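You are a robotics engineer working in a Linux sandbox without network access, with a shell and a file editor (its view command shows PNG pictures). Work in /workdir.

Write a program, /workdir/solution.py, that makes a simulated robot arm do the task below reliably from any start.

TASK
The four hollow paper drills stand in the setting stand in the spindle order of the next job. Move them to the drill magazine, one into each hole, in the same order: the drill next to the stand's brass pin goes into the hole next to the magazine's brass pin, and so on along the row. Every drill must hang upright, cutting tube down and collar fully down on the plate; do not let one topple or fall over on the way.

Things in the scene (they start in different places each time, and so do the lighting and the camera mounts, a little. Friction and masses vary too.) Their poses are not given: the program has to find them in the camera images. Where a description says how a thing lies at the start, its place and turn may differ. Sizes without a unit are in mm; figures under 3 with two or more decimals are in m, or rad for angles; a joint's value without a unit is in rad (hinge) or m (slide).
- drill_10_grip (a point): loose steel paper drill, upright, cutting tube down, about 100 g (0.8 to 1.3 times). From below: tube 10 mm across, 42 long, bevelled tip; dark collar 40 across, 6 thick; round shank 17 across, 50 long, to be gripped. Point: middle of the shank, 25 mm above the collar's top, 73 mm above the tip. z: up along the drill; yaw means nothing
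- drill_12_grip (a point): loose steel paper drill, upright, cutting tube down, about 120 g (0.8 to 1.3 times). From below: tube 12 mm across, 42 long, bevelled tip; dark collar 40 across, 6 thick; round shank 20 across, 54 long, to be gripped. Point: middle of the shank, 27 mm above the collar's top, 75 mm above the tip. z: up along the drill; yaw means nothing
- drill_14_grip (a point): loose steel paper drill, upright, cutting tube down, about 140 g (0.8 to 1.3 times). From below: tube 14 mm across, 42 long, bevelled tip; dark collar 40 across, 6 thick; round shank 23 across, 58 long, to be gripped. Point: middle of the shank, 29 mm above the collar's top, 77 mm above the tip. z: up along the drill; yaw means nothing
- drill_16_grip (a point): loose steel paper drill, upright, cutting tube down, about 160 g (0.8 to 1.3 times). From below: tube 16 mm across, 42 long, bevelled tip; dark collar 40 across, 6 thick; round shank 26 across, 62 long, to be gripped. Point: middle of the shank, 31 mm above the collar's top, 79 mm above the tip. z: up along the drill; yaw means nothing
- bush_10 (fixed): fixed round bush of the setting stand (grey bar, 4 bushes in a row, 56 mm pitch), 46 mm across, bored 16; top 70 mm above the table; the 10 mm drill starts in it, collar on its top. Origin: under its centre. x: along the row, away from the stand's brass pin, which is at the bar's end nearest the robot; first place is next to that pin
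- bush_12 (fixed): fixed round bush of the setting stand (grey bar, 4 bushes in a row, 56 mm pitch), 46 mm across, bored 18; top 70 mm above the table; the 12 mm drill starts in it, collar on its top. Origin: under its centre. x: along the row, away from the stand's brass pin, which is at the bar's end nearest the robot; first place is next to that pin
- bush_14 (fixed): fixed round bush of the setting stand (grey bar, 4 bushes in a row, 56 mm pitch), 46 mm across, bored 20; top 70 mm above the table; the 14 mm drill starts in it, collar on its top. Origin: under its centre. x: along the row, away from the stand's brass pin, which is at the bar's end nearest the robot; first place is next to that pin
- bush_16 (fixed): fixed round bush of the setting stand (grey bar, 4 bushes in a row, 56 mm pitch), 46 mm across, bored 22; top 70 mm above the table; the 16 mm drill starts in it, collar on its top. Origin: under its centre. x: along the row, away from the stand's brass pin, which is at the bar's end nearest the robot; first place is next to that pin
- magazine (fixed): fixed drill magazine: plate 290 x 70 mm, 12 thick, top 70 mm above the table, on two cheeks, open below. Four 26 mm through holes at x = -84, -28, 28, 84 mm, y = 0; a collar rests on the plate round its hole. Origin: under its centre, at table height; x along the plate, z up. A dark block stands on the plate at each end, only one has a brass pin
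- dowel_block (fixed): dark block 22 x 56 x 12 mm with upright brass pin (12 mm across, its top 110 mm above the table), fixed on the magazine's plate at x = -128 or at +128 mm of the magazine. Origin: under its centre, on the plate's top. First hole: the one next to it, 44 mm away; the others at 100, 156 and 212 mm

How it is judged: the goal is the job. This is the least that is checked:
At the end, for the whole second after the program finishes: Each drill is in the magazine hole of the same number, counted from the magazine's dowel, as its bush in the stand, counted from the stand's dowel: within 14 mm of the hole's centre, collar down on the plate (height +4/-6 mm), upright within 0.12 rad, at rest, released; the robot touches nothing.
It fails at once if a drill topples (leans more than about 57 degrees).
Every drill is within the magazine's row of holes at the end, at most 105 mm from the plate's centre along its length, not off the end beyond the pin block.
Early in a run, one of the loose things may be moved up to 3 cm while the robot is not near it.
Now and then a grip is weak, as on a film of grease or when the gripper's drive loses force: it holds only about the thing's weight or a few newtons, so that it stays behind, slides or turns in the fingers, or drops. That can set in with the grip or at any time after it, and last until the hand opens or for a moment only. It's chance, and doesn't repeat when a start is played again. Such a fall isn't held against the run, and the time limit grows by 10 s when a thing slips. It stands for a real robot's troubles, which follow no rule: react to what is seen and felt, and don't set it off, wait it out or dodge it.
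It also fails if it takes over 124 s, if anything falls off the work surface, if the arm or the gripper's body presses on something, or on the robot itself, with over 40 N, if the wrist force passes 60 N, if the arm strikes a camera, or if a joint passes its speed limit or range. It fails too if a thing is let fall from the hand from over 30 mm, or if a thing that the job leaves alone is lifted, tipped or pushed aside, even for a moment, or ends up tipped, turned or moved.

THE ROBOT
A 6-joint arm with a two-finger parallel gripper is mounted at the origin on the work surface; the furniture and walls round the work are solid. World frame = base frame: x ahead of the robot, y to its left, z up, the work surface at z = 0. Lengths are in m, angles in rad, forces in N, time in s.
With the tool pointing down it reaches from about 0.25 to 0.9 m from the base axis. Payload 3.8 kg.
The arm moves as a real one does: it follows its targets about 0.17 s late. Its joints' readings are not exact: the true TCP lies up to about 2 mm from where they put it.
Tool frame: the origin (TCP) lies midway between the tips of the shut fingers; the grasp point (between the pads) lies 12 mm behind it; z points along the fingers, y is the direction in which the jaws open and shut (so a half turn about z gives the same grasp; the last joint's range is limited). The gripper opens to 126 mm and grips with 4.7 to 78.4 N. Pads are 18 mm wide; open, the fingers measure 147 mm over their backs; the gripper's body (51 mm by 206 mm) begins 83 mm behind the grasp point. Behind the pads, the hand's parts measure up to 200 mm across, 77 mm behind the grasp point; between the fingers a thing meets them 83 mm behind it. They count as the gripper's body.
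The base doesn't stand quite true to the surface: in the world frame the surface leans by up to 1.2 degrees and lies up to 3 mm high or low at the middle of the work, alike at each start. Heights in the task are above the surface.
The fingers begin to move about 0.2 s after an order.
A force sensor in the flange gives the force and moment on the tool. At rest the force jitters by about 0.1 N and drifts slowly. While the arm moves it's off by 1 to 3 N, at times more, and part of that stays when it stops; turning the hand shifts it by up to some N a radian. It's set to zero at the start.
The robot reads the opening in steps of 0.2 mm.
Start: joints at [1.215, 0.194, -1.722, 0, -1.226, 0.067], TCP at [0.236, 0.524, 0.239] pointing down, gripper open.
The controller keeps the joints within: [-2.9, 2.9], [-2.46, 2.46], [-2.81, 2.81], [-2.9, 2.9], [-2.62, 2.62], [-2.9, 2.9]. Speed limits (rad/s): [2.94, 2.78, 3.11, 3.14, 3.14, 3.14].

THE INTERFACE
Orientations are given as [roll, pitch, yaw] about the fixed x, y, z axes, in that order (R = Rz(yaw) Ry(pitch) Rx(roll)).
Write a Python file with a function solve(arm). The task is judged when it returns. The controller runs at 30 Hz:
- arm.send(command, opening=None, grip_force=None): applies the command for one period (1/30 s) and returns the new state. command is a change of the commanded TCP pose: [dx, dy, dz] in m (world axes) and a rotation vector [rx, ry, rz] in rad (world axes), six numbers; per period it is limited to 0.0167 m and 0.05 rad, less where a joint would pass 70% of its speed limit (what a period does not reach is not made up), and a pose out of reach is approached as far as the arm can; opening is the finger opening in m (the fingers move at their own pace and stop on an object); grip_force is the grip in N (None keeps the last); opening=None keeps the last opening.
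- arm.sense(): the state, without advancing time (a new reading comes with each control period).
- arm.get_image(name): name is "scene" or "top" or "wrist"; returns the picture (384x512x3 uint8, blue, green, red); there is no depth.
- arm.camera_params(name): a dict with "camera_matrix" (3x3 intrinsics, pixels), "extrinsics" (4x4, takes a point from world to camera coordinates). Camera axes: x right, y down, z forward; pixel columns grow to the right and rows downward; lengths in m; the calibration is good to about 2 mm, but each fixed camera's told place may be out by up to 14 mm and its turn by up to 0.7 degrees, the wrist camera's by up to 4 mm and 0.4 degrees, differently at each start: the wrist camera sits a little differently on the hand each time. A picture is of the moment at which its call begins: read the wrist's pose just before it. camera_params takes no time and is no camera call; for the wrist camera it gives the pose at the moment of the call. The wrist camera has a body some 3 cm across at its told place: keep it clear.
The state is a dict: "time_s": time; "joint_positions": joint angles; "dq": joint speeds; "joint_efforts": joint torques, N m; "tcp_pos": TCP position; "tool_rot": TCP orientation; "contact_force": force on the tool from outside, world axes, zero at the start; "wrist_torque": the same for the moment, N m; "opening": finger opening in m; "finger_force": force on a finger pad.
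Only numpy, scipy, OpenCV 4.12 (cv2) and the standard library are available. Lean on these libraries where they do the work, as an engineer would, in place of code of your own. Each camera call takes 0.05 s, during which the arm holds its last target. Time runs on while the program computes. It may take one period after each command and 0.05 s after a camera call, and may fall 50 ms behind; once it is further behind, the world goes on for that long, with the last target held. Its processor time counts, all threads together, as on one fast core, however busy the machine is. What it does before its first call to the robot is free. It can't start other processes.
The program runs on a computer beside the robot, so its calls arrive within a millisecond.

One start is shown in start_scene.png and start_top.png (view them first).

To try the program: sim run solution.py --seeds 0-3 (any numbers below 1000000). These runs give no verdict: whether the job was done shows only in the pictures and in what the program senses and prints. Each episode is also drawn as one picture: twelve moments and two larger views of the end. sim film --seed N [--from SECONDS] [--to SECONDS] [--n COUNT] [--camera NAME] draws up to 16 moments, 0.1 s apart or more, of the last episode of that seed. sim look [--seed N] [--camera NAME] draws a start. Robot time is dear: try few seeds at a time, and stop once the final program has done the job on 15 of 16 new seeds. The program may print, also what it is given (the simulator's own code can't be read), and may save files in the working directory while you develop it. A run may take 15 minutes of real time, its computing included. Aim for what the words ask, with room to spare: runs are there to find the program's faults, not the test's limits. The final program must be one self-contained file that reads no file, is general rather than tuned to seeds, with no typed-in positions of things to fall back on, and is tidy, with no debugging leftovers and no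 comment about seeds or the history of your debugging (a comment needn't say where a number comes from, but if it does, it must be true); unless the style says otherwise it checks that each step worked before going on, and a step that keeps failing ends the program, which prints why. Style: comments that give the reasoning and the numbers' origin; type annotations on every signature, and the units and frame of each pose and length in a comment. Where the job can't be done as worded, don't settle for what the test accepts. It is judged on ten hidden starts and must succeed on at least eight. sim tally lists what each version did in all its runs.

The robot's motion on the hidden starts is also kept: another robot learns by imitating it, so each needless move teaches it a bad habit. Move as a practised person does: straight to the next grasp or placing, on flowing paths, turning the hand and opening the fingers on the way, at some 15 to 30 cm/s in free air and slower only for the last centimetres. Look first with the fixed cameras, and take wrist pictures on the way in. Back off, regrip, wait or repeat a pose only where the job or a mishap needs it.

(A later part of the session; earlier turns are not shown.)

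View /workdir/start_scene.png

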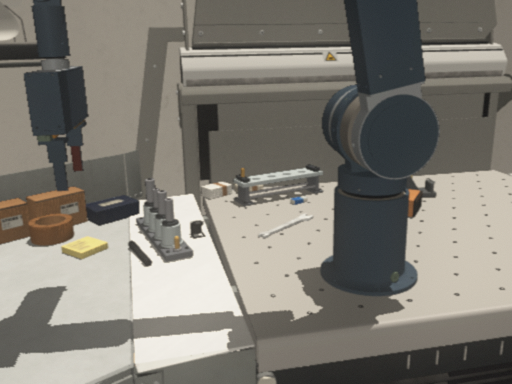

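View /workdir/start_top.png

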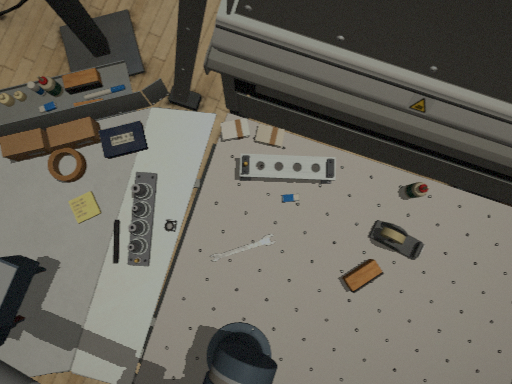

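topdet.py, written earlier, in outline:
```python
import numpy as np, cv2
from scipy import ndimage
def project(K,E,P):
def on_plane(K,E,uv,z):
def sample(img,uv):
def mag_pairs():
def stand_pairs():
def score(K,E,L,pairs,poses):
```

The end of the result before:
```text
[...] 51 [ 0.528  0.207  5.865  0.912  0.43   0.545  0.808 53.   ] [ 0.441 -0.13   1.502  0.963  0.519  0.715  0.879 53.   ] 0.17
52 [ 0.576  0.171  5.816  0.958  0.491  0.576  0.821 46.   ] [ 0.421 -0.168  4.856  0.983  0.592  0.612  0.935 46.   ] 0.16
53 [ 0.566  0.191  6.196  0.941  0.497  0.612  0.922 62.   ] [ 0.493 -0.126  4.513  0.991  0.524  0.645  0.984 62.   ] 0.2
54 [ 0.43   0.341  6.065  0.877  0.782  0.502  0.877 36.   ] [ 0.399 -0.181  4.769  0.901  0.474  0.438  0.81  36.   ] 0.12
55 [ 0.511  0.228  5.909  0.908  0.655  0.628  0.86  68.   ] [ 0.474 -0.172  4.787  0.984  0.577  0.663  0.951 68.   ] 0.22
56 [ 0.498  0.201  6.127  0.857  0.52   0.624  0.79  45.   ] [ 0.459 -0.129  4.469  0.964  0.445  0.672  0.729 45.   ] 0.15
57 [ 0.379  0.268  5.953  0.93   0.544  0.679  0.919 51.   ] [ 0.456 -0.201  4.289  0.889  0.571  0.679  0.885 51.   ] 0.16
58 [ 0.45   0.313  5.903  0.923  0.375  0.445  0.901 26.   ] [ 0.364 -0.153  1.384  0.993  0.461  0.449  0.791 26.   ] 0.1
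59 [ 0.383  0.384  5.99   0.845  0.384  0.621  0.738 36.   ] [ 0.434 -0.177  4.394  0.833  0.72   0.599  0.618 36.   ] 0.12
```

```bash
cd /workdir; sed '/^if __name__/,$d' topdet.py > probe1.py; cat >> probe1.py <<'E'
import pickle
from scipy.spatial.transform import Rotation as Ro
def solve(arm):
    p=arm.camera_params('top'); im=arm.get_image('top')
    o=find(np.array(p['camera_matrix']),np.array(p['extrinsics']),im)
    st,mg=o[0][0],o[1][0]
    D={'top':(p,im),'st':st,'mg':mg,'w':[],'log':[]}
    s=arm.sense(); cur=[np.array(s['tcp_pos']),Ro.from_euler('xyz',s['tool_rot'])]
    def snap():
        s=arm.sense();p=arm.camera_params('wrist');D['w'].append((s,p,arm.get_image('wrist')))
    def go(P,yaw,T,op=None,hold=8,pics=()):
        n=int(T*30);d=np.array(P)-cur[0];R=Ro.from_euler('xyz',[np.pi,0,yaw]);r=(R*cur[1].inv()).as_rotvec()
        u=np.linspace(0,1,n+1);u=np.diff(u*u*(3-2*u))
        for i,k in enumerate(list(u)+[0]*hold):
            cur[0]=cur[0]+d*k
            s=arm.send(np.r_[d*k,r*k],opening=op);D['log'].append((cur[0],s))
            if i in pics: snap()
        cur[1]=R; snap()
    snap()
    ax=np.array([np.cos(st[2]),np.sin(st[2])])
    go([*(st[:2]),.22],st[2],1.6,.045,pics=(38,))
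    go([*(st[:2]-.084*ax),.17],st[2],.7,pics=(15,))
    go([*(st[:2]+.084*ax),.17],st[2],.9)
    y=(mg[2]+np.pi)%np.pi-np.pi/2
    go([*mg[:2],.22],y,1.6,.02,pics=(38,))
    go([mg[0]-.084*np.sin(y),mg[1]+.084*np.cos(y),.15],y,.7)
    D['scene']=(arm.camera_params('scene'),arm.get_image('scene'))
    D['top2']=(arm.camera_params('top'),arm.get_image('top'))
    n='data/p_%d.pkl'%int(st[0]*1e4);print(n,st,mg);pickle.dump(D,open(n,'wb'))
E
sim run probe1.py --seeds 1; sim run probe1.py --seeds 20; python3 -c "
import cv2,numpy as np,pickle,glob
rows=[]
for f in sorted(glob.glob('data/p_*')):
    d=pickle.load(open(f,'rb'));I=[w[2] for w in d['w']]
    rows+=[np.hstack(I[:4]),np.hstack(I[4:8])]
cv2.imwrite('m.png',np.vstack(rows))"
```

View /workdir/m.png

```text
seed 1: ran (8.85 s, 0.12 s of it while the program computed)
  peaks (forces smoothed over 0.04 s; joint_speed as a share of its limit): {'wrist_N': 1.65, 'joint_speed': 0.23}
  printed:
    data/p_5094.pkl [0.50943804 0.26922219 6.25205208] [ 0.46152683 -0.11930948  4.77465544]
seed 1 drawn, picture: /workdir/pics/film_3_1.png
1 run
seed 20: ran (8.87 s, 0.14 s of it while the program computed)
  peaks (forces smoothed over 0.04 s; joint_speed as a share of its limit): {'wrist_N': 1.64, 'joint_speed': 0.28}
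  printed:
    data/p_4478.pkl [0.44782852 0.30830035 6.05251915] [ 0.52089648 -0.18194629  4.37582313]
seed 20 drawn, picture: /workdir/pics/film_4_20.png
1 run
```

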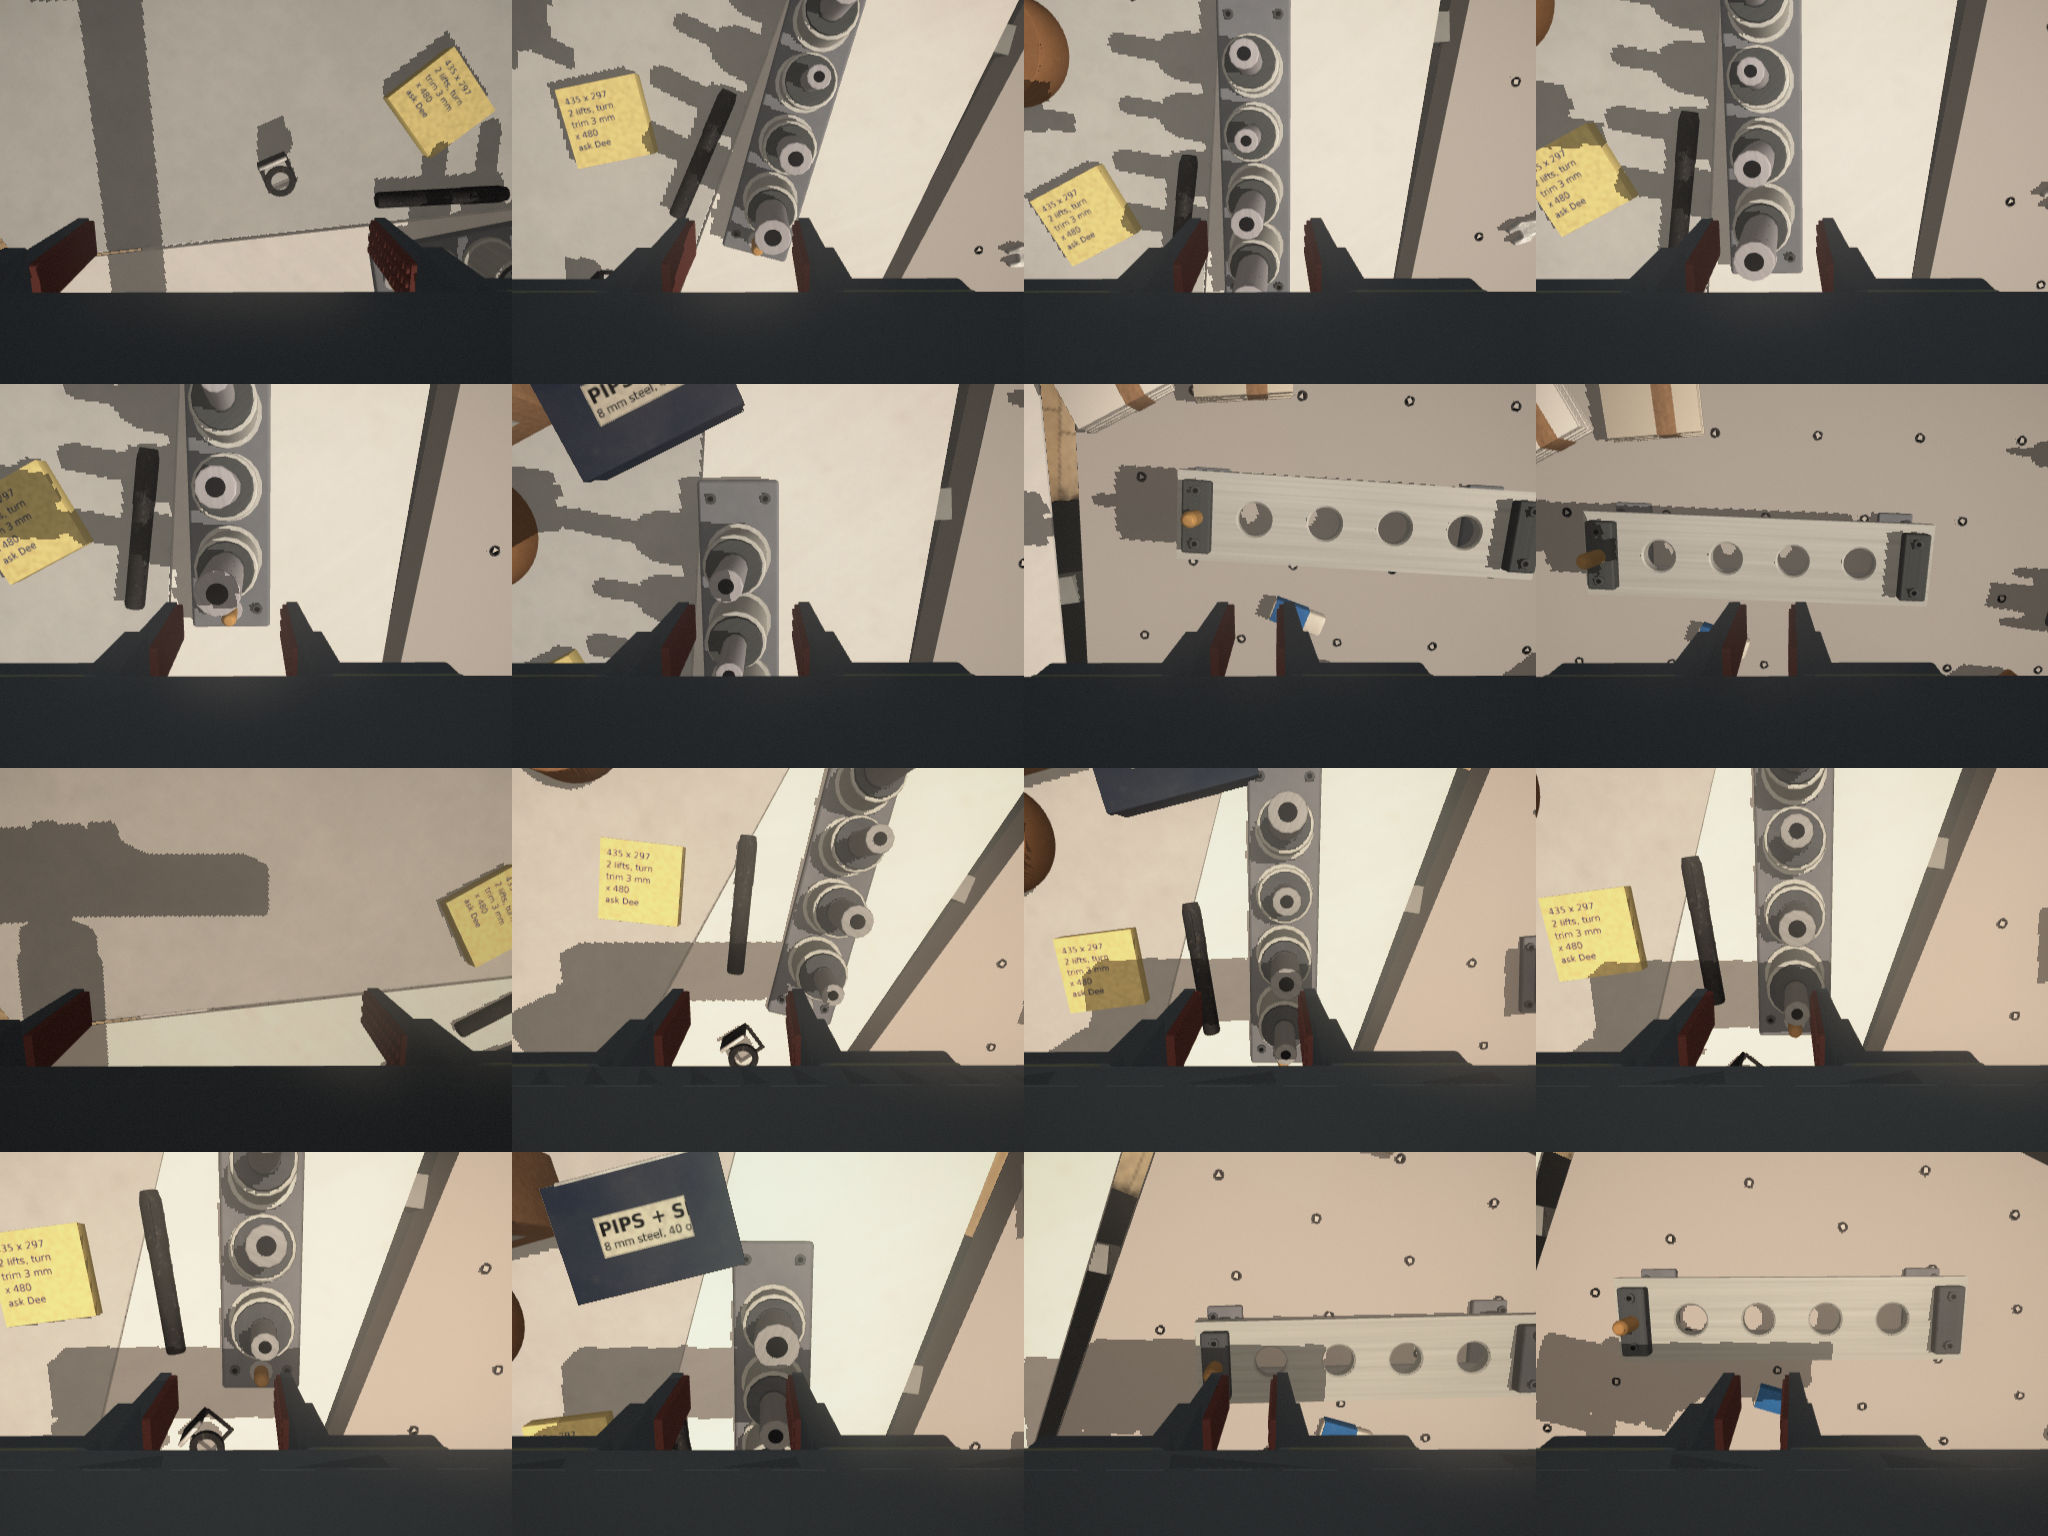

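```bash
cd /workdir; python3 -c "
import cv2,numpy as np,pickle,glob
a,b=[pickle.load(open(f,'rb')) for f in sorted(glob.glob('data/p_*'))]
z=lambda i,x,y:cv2.resize(i[y:y+150,x:x+160],None,fx=4,fy=4,interpolation=cv2.INTER_CUBIC)
cv2.imwrite('m.png',np.vstack([np.hstack([z(a['w'][4][2],140,60),z(b['w'][4][2],180,60),z(a['w'][8][2],150,100)]),np.hstack([z(a['w'][4][2],60,170),z(a['w'][4][2],240,170),z(b['w'][7][2],140,170)]),np.hstack([z(b['w'][0][2],0,170),z(b['w'][0][2],340,170),z(b['scene'][1],190,60)])]))
np.set_printoptions(precision=4,suppress=True,linewidth=200)
for c,s in b['log'][:90:3]: print(round(s['time_s'],2),c,s['tcp_pos']-c,s['contact_force'],s['opening'],s['tool_rot'])
"
```

View /workdir/m.png

```text
0.25 [0.236  0.5233 0.2374] [-0.0004  0.0003 -0.    ] [-0.0798  0.0068 -0.3047] 0.126084 [3.1415 0.0022 1.1479]
0.35 [0.241  0.5186 0.2371] [-0.0054  0.005   0.0004] [-0.0814  0.1666  0.2465] 0.126084 [3.1415 0.0021 1.148 ]
0.45 [0.2514 0.509  0.2364] [-0.0141  0.0138  0.001 ] [-0.9693  1.6148  0.7967] 0.123576 [3.1415 0.0022 1.1379]
0.55 [0.2663 0.4951 0.2355] [-0.0219  0.0209  0.0013] [-0.6806  1.7322  0.4198] 0.105336 [3.1413 0.0043 1.1056]
0.65 [0.285  0.4778 0.2343] [-0.0277  0.026   0.0017] [-0.7922  1.3503 -0.7078] 0.08344800000000001 [3.1412 0.0038 1.0512]
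0.75 [0.3066 0.4577 0.2329] [-0.0326  0.0303  0.0024] [-1.2958  1.0843 -1.7751] 0.060876000000000006 [3.1412 0.0033 0.9799]
0.85 [0.3304 0.4356 0.2314] [-0.0365  0.0342  0.0029] [-2.4256 -0.5336  0.0464] 0.047196 [3.1411 0.0027 0.8951]
0.95 [0.3555 0.4123 0.2298] [-0.0393  0.0369  0.0032] [-2.4675  0.1326  0.0476] 0.045372 [3.1411 0.0024 0.7993]
1.05 [0.3811 0.3885 0.2282] [-0.0408  0.0383  0.0033] [-3.8374 -1.058   0.6292] 0.045144000000000004 [3.1411 0.0022 0.6954]
1.15 [0.4064 0.3649 0.2266] [-0.0411  0.0385  0.0034] [-4.6993 -1.1681 -1.7497] 0.044916000000000005 [3.141  0.002  0.5871]
1.25 [0.4307 0.3424 0.225 ] [-0.04    0.0375  0.0045] [-4.0716 -0.824   0.5955] 0.044916000000000005 [-3.1414 -0.0003  0.4777]
1.35 [0.4531 0.3215 0.2236] [-0.039   0.0339  0.0051] [-5.425  -1.1054  0.3059] 0.044916000000000005 [-3.141  -0.0011  0.3708]
1.45 [0.4729 0.3032 0.2223] [-0.0369  0.0292  0.0041] [-4.7068 -0.1921 -0.6233] 0.044916000000000005 [3.1413 0.0007 0.2699]
1.6 [0.4892 0.2881 0.2213] [-0.0225  0.016   0.0032] [-6.1009 -0.515  -0.9089] 0.044916000000000005 [3.1414 0.0004 0.1392]
1.7 [0.5011 0.2769 0.2205] [-0.0213  0.0147  0.003 ] [-7.5876 -0.8995 -0.28  ] 0.044916000000000005 [3.1414 0.0005 0.0822]
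1.8 [0.5081 0.2705 0.2201] [-0.0166  0.0114  0.0028] [-8.2226  0.3365  0.3739] 0.044916000000000005 [3.1416 0.0001 0.0332]
1.9 [0.5094 0.2692 0.22  ] [-0.0073  0.0055  0.0022] [-6.1849 -0.6785  0.434 ] 0.044916000000000005 [-3.1405 -0.0015 -0.005 ]
2.0 [0.5094 0.2692 0.22  ] [-0.0019  0.0018  0.0013] [-7.1962 -0.0959  0.5701] 0.044916000000000005 [-3.1406 -0.0013 -0.0244]
2.1 [0.5094 0.2692 0.22  ] [-0.0008  0.001   0.0008] [-7.7271  0.0728 -0.0164] 0.044916000000000005 [-3.141  -0.0008 -0.0296]
2.25 [0.5073 0.2693 0.2187] [0.0016 0.001  0.0023] [-7.7915  0.1284 -0.3507] 0.044916000000000005 [-3.1407 -0.0012 -0.0309]
2.35 [0.4974 0.2696 0.2128] [0.0121 0.0011 0.0081] [-7.6572  0.2865 -0.344 ] 0.044916000000000005 [-3.1396 -0.0029 -0.0327]
2.45 [0.4822 0.2701 0.2038] [0.0255 0.0005 0.0133] [-5.9025 -0.003   0.9067] 0.044916000000000005 [-3.1383 -0.0047 -0.0377]
2.55 [0.4645 0.2706 0.1932] [ 0.0299 -0.0011  0.0145] [-6.7532  0.2203 -0.1227] 0.044916000000000005 [-3.1411 -0.0006 -0.0391]
2.65 [0.4472 0.2712 0.183 ] [ 0.03   -0.0017  0.0148] [-7.066   0.0177  0.8524] 0.044916000000000005 [ 3.1409  0.0011 -0.0386]
2.8 [0.4335 0.2716 0.1748] [ 0.0181 -0.0014  0.0087] [-8.2356  0.4388  0.0369] 0.044916000000000005 [ 3.1404  0.0017 -0.037 ]
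2.9 [0.426  0.2718 0.1703] [ 0.0138 -0.0012  0.0068] [-8.5413  0.2636 -0.341 ] 0.044916000000000005 [ 3.1401  0.002  -0.0358]
3.0 [0.4255 0.2718 0.17  ] [ 0.0063 -0.      0.0032] [-8.4038 -0.2731 -0.2723] 0.044916000000000005 [ 3.1415  0.0002 -0.0343]
3.1 [0.4255 0.2718 0.17  ] [0.0021 0.0002 0.0015] [-8.3645  0.2094  0.0179] 0.044916000000000005 [ 3.1407 -0.0011 -0.0318]
3.2 [0.4255 0.2718 0.17  ] [0.0013 0.0008 0.0014] [-7.1593  0.343   0.0836] 0.044916000000000005 [-3.1415 -0.0023 -0.0315]
3.35 [0.4312 0.2717 0.17  ] [-0.0043  0.0012  0.0015] [-7.4547 -0.2256  0.1449] 0.044916000000000005 [-3.1409 -0.003  -0.0316]
```

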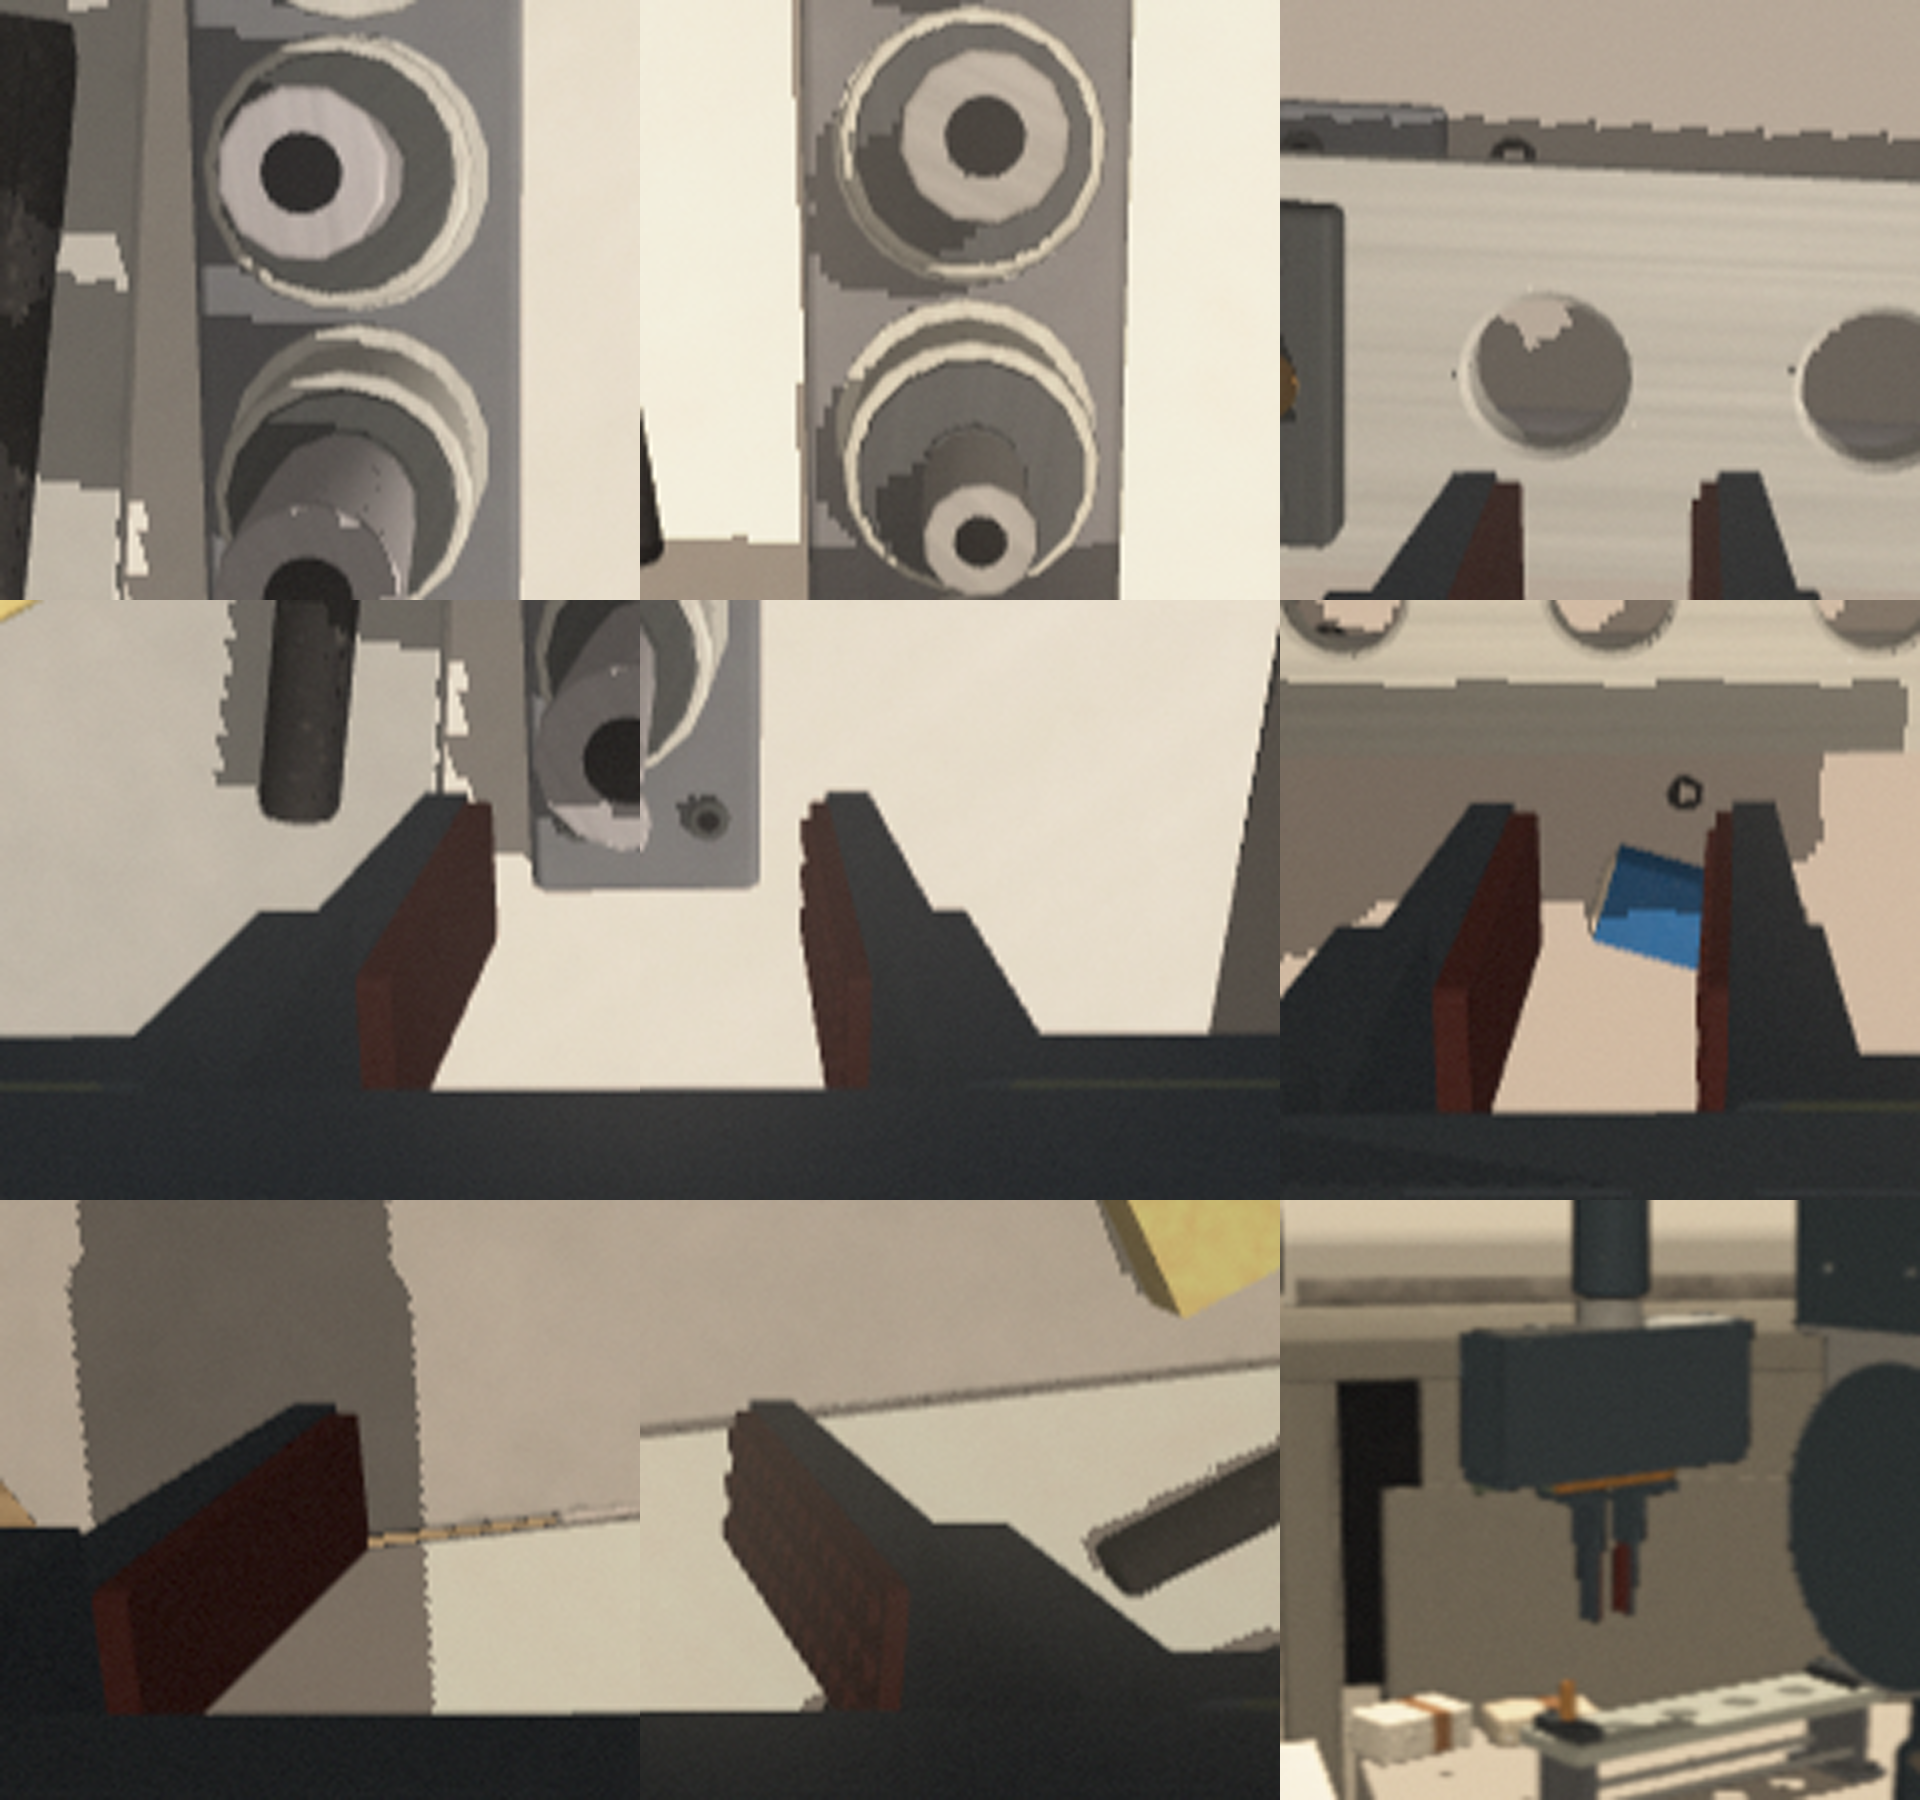

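```bash
cd /workdir; mkdir -p wr; for s in $(seq 0 39); do p=$(sim look --seed $s --camera wrist | awk '{print $2}'); mv $p wr/w$s.png; done
cat > meas.py <<'E'
from topdet import *
import pickle,glob,time
np.set_printoptions(precision=4,suppress=True,linewidth=200)
P=cv2.SimpleBlobDetector_Params();P.minThreshold=25;P.maxThreshold=115;P.thresholdStep=10;P.minArea=50;P.maxArea=2000;P.filterByCircularity=True;P.minCircularity=.75;P.minConvexity=.9;P.minInertiaRatio=.5
det=cv2.SimpleBlobDetector_create(P)
for f in sorted(glob.glob('data/p_*')):
    d=pickle.load(open(f,'rb'));obs=[]
    for s,p,im in d['w'][1:6]:
        K=np.array(p['camera_matrix']);E=np.array(p['extrinsics']);g=cv2.cvtColor(im,cv2.COLOR_BGR2GRAY);C=np.linalg.inv(E)[:3,3]
        t=time.time();ks=det.detect(g);t=time.time()-t
        for k in ks:
            a=np.linspace(0,2*np.pi,32,endpoint=False);n=np.c_[np.cos(a),np.sin(a)];r=k.size/2+np.arange(-4,4.1,.5)
            v=sample(g.astype(np.float32),np.array(k.pt)+n[:,None]*r[:,None]);gr=np.diff(v,axis=1);w=np.clip(gr-.4*gr.max(1,keepdims=True),0,None)
            e=np.array(k.pt)+n*((w@(r[1:]-.25))/w.sum(1))[:,None]
            q=on_plane(K,E,e,C[2]-1)[:,:2]-C[:2];x=np.linalg.lstsq(np.c_[2*q,np.ones(32)],(q**2).sum(1),rcond=None)[0];R=np.sqrt(x[2]+x[:2]@x[:2])
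            obs.append((C,x[:2],R,np.std(np.linalg.norm(q-x[:2],axis=1))*400,v[:,0].mean(),v[:,-1].mean()))
    print(f,d['st'],t)
    xy=np.array([o[0][:2]+o[1]*(o[0][2]-.13) for o in obs]);used=set()
    for i in np.argsort(xy[:,0]):
        if i in used: continue
        J=np.nonzero(np.linalg.norm(xy-xy[i],axis=1)<.012)[0];used|=set(J)
        A=np.vstack([np.c_[np.eye(2),obs[j][1]] for j in J]);b=np.concatenate([obs[j][0][:2]+obs[j][1]*obs[j][0][2] for j in J])
        X=np.linalg.lstsq(A,b,rcond=None)[0]
        print(X,'res',np.abs(A@X-b).max().round(4),'dia',np.array([2000*obs[j][2]*(obs[j][0][2]-X[2]) for j in J]).round(2),np.array([obs[j][3:] for j in J]).round(1).tolist())
W=np.array([cv2.imread(f'wr/w{s}.png') for s in range(40)])
m=np.median(W,0).astype(np.uint8)
from scipy.spatial.transform import Rotation as R
s,p,_=d['w'][0];T=np.eye(4);T[:3,:3]=R.from_euler('xyz',s['tool_rot']).as_matrix();T[:3,3]=s['tcp_pos'];E=np.array(p['extrinsics'])@T
big=cv2.resize(m,None,fx=6,fy=6,interpolation=cv2.INTER_CUBIC)
for sg in(-1,1):
  for L in ([(.009,.063,0),(-.009,.063,0),(-.009,.063,-.045),(.009,.063,-.045),(.009,.063,0),(.009,.0735,0),(.009,.0735,-.045)],):
    cv2.polylines(big,[np.int32((project(K,E,np.array(L)*[1,sg,1])+.5)*6)],False,(0,255,0))
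cv2.imwrite('m.png',np.hstack([big[1200:1900,:800],big[1200:1900,2100:3000]]))
E
python3 meas.py
```

View /workdir/m.png

```text
data/p_4478.pkl [0.4478 0.3083 6.0525] 0.004627227783203125
[0.3243 0.3277 0.0297] res 0.0003 dia [9.62 9.38] [[0.5, 68.7, 127.0], [0.5, 72.0, 125.8]]
[0.3727 0.3375 0.1431] res 0.0004 dia [12.06 12.12 12.56] [[0.1, 45.1, 164.8], [0.1, 45.8, 171.4], [0.7, 38.0, 109.6]]
[0.4279 0.3249 0.1395] res 0.0006 dia [10.35 10.46 10.41 10.37] [[0.1, 46.5, 169.2], [0.1, 42.1, 171.9], [0.1, 44.3, 175.3], [0.1, 46.8, 174.2]]
[0.4822 0.3127 0.13  ] res 0.0004 dia [7.34 7.3  7.35] [[0.1, 44.0, 168.4], [0.1, 45.6, 173.3], [0.1, 48.0, 176.0]]
[0.5372 0.3009 0.1318] res 0.0004 dia [8.89 9.23] [[0.1, 48.6, 177.1], [0.4, 31.9, 121.3]]
[0.5628 0.273  0.0883] res 0.0 dia [6.83] [[0.3, 64.8, 128.2]]
[0.5615 0.3045 0.1362] res 0.0 dia [5.57] [[0.4, 57.9, 119.9]]
[ 0.5732  0.2722 -0.0209] res 0.0 dia [8.85] [[0.4, 65.1, 124.7]]
[0.5853 0.3119 0.0377] res 0.0 dia [7.61] [[0.4, 60.9, 117.9]]
data/p_5094.pkl [0.5094 0.2692 6.2521] 0.0032758712768554688
[0.3913 0.2803 0.0301] res 0.0003 dia [6.29 7.04] [[0.4, 30.7, 75.0], [0.3, 43.7, 79.3]]
[0.435  0.2564 0.1301] res 0.001 dia [7.48 7.41 7.47 7.43] [[0.2, 61.3, 146.6], [0.2, 19.7, 116.5], [0.1, 30.6, 97.9], [0.1, 53.5, 173.2]]
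[0.3905 0.2811 0.0281] res 0.0003 dia [6.82 6.32] [[0.3, 39.9, 123.2], [0.4, 30.7, 75.0]]
[0.4911 0.2545 0.1361] res 0.0011 dia [10.46 10.96 10.45 10.47] [[0.1, 73.5, 170.7], [0.8, 37.4, 100.1], [0.1, 64.1, 169.3], [0.1, 70.7, 176.3]]
[0.5468 0.2531 0.1307] res 0.001 dia [8.97 8.99 9.01 9.01] [[0.2, 73.5, 172.9], [0.1, 67.1, 170.2], [0.2, 67.9, 174.2], [0.1, 17.8, 92.1]]
[0.6033 0.2517 0.1375] res 0.0003 dia [11.96 12.05] [[0.1, 66.7, 175.7], [0.2, 52.4, 167.5]]
```

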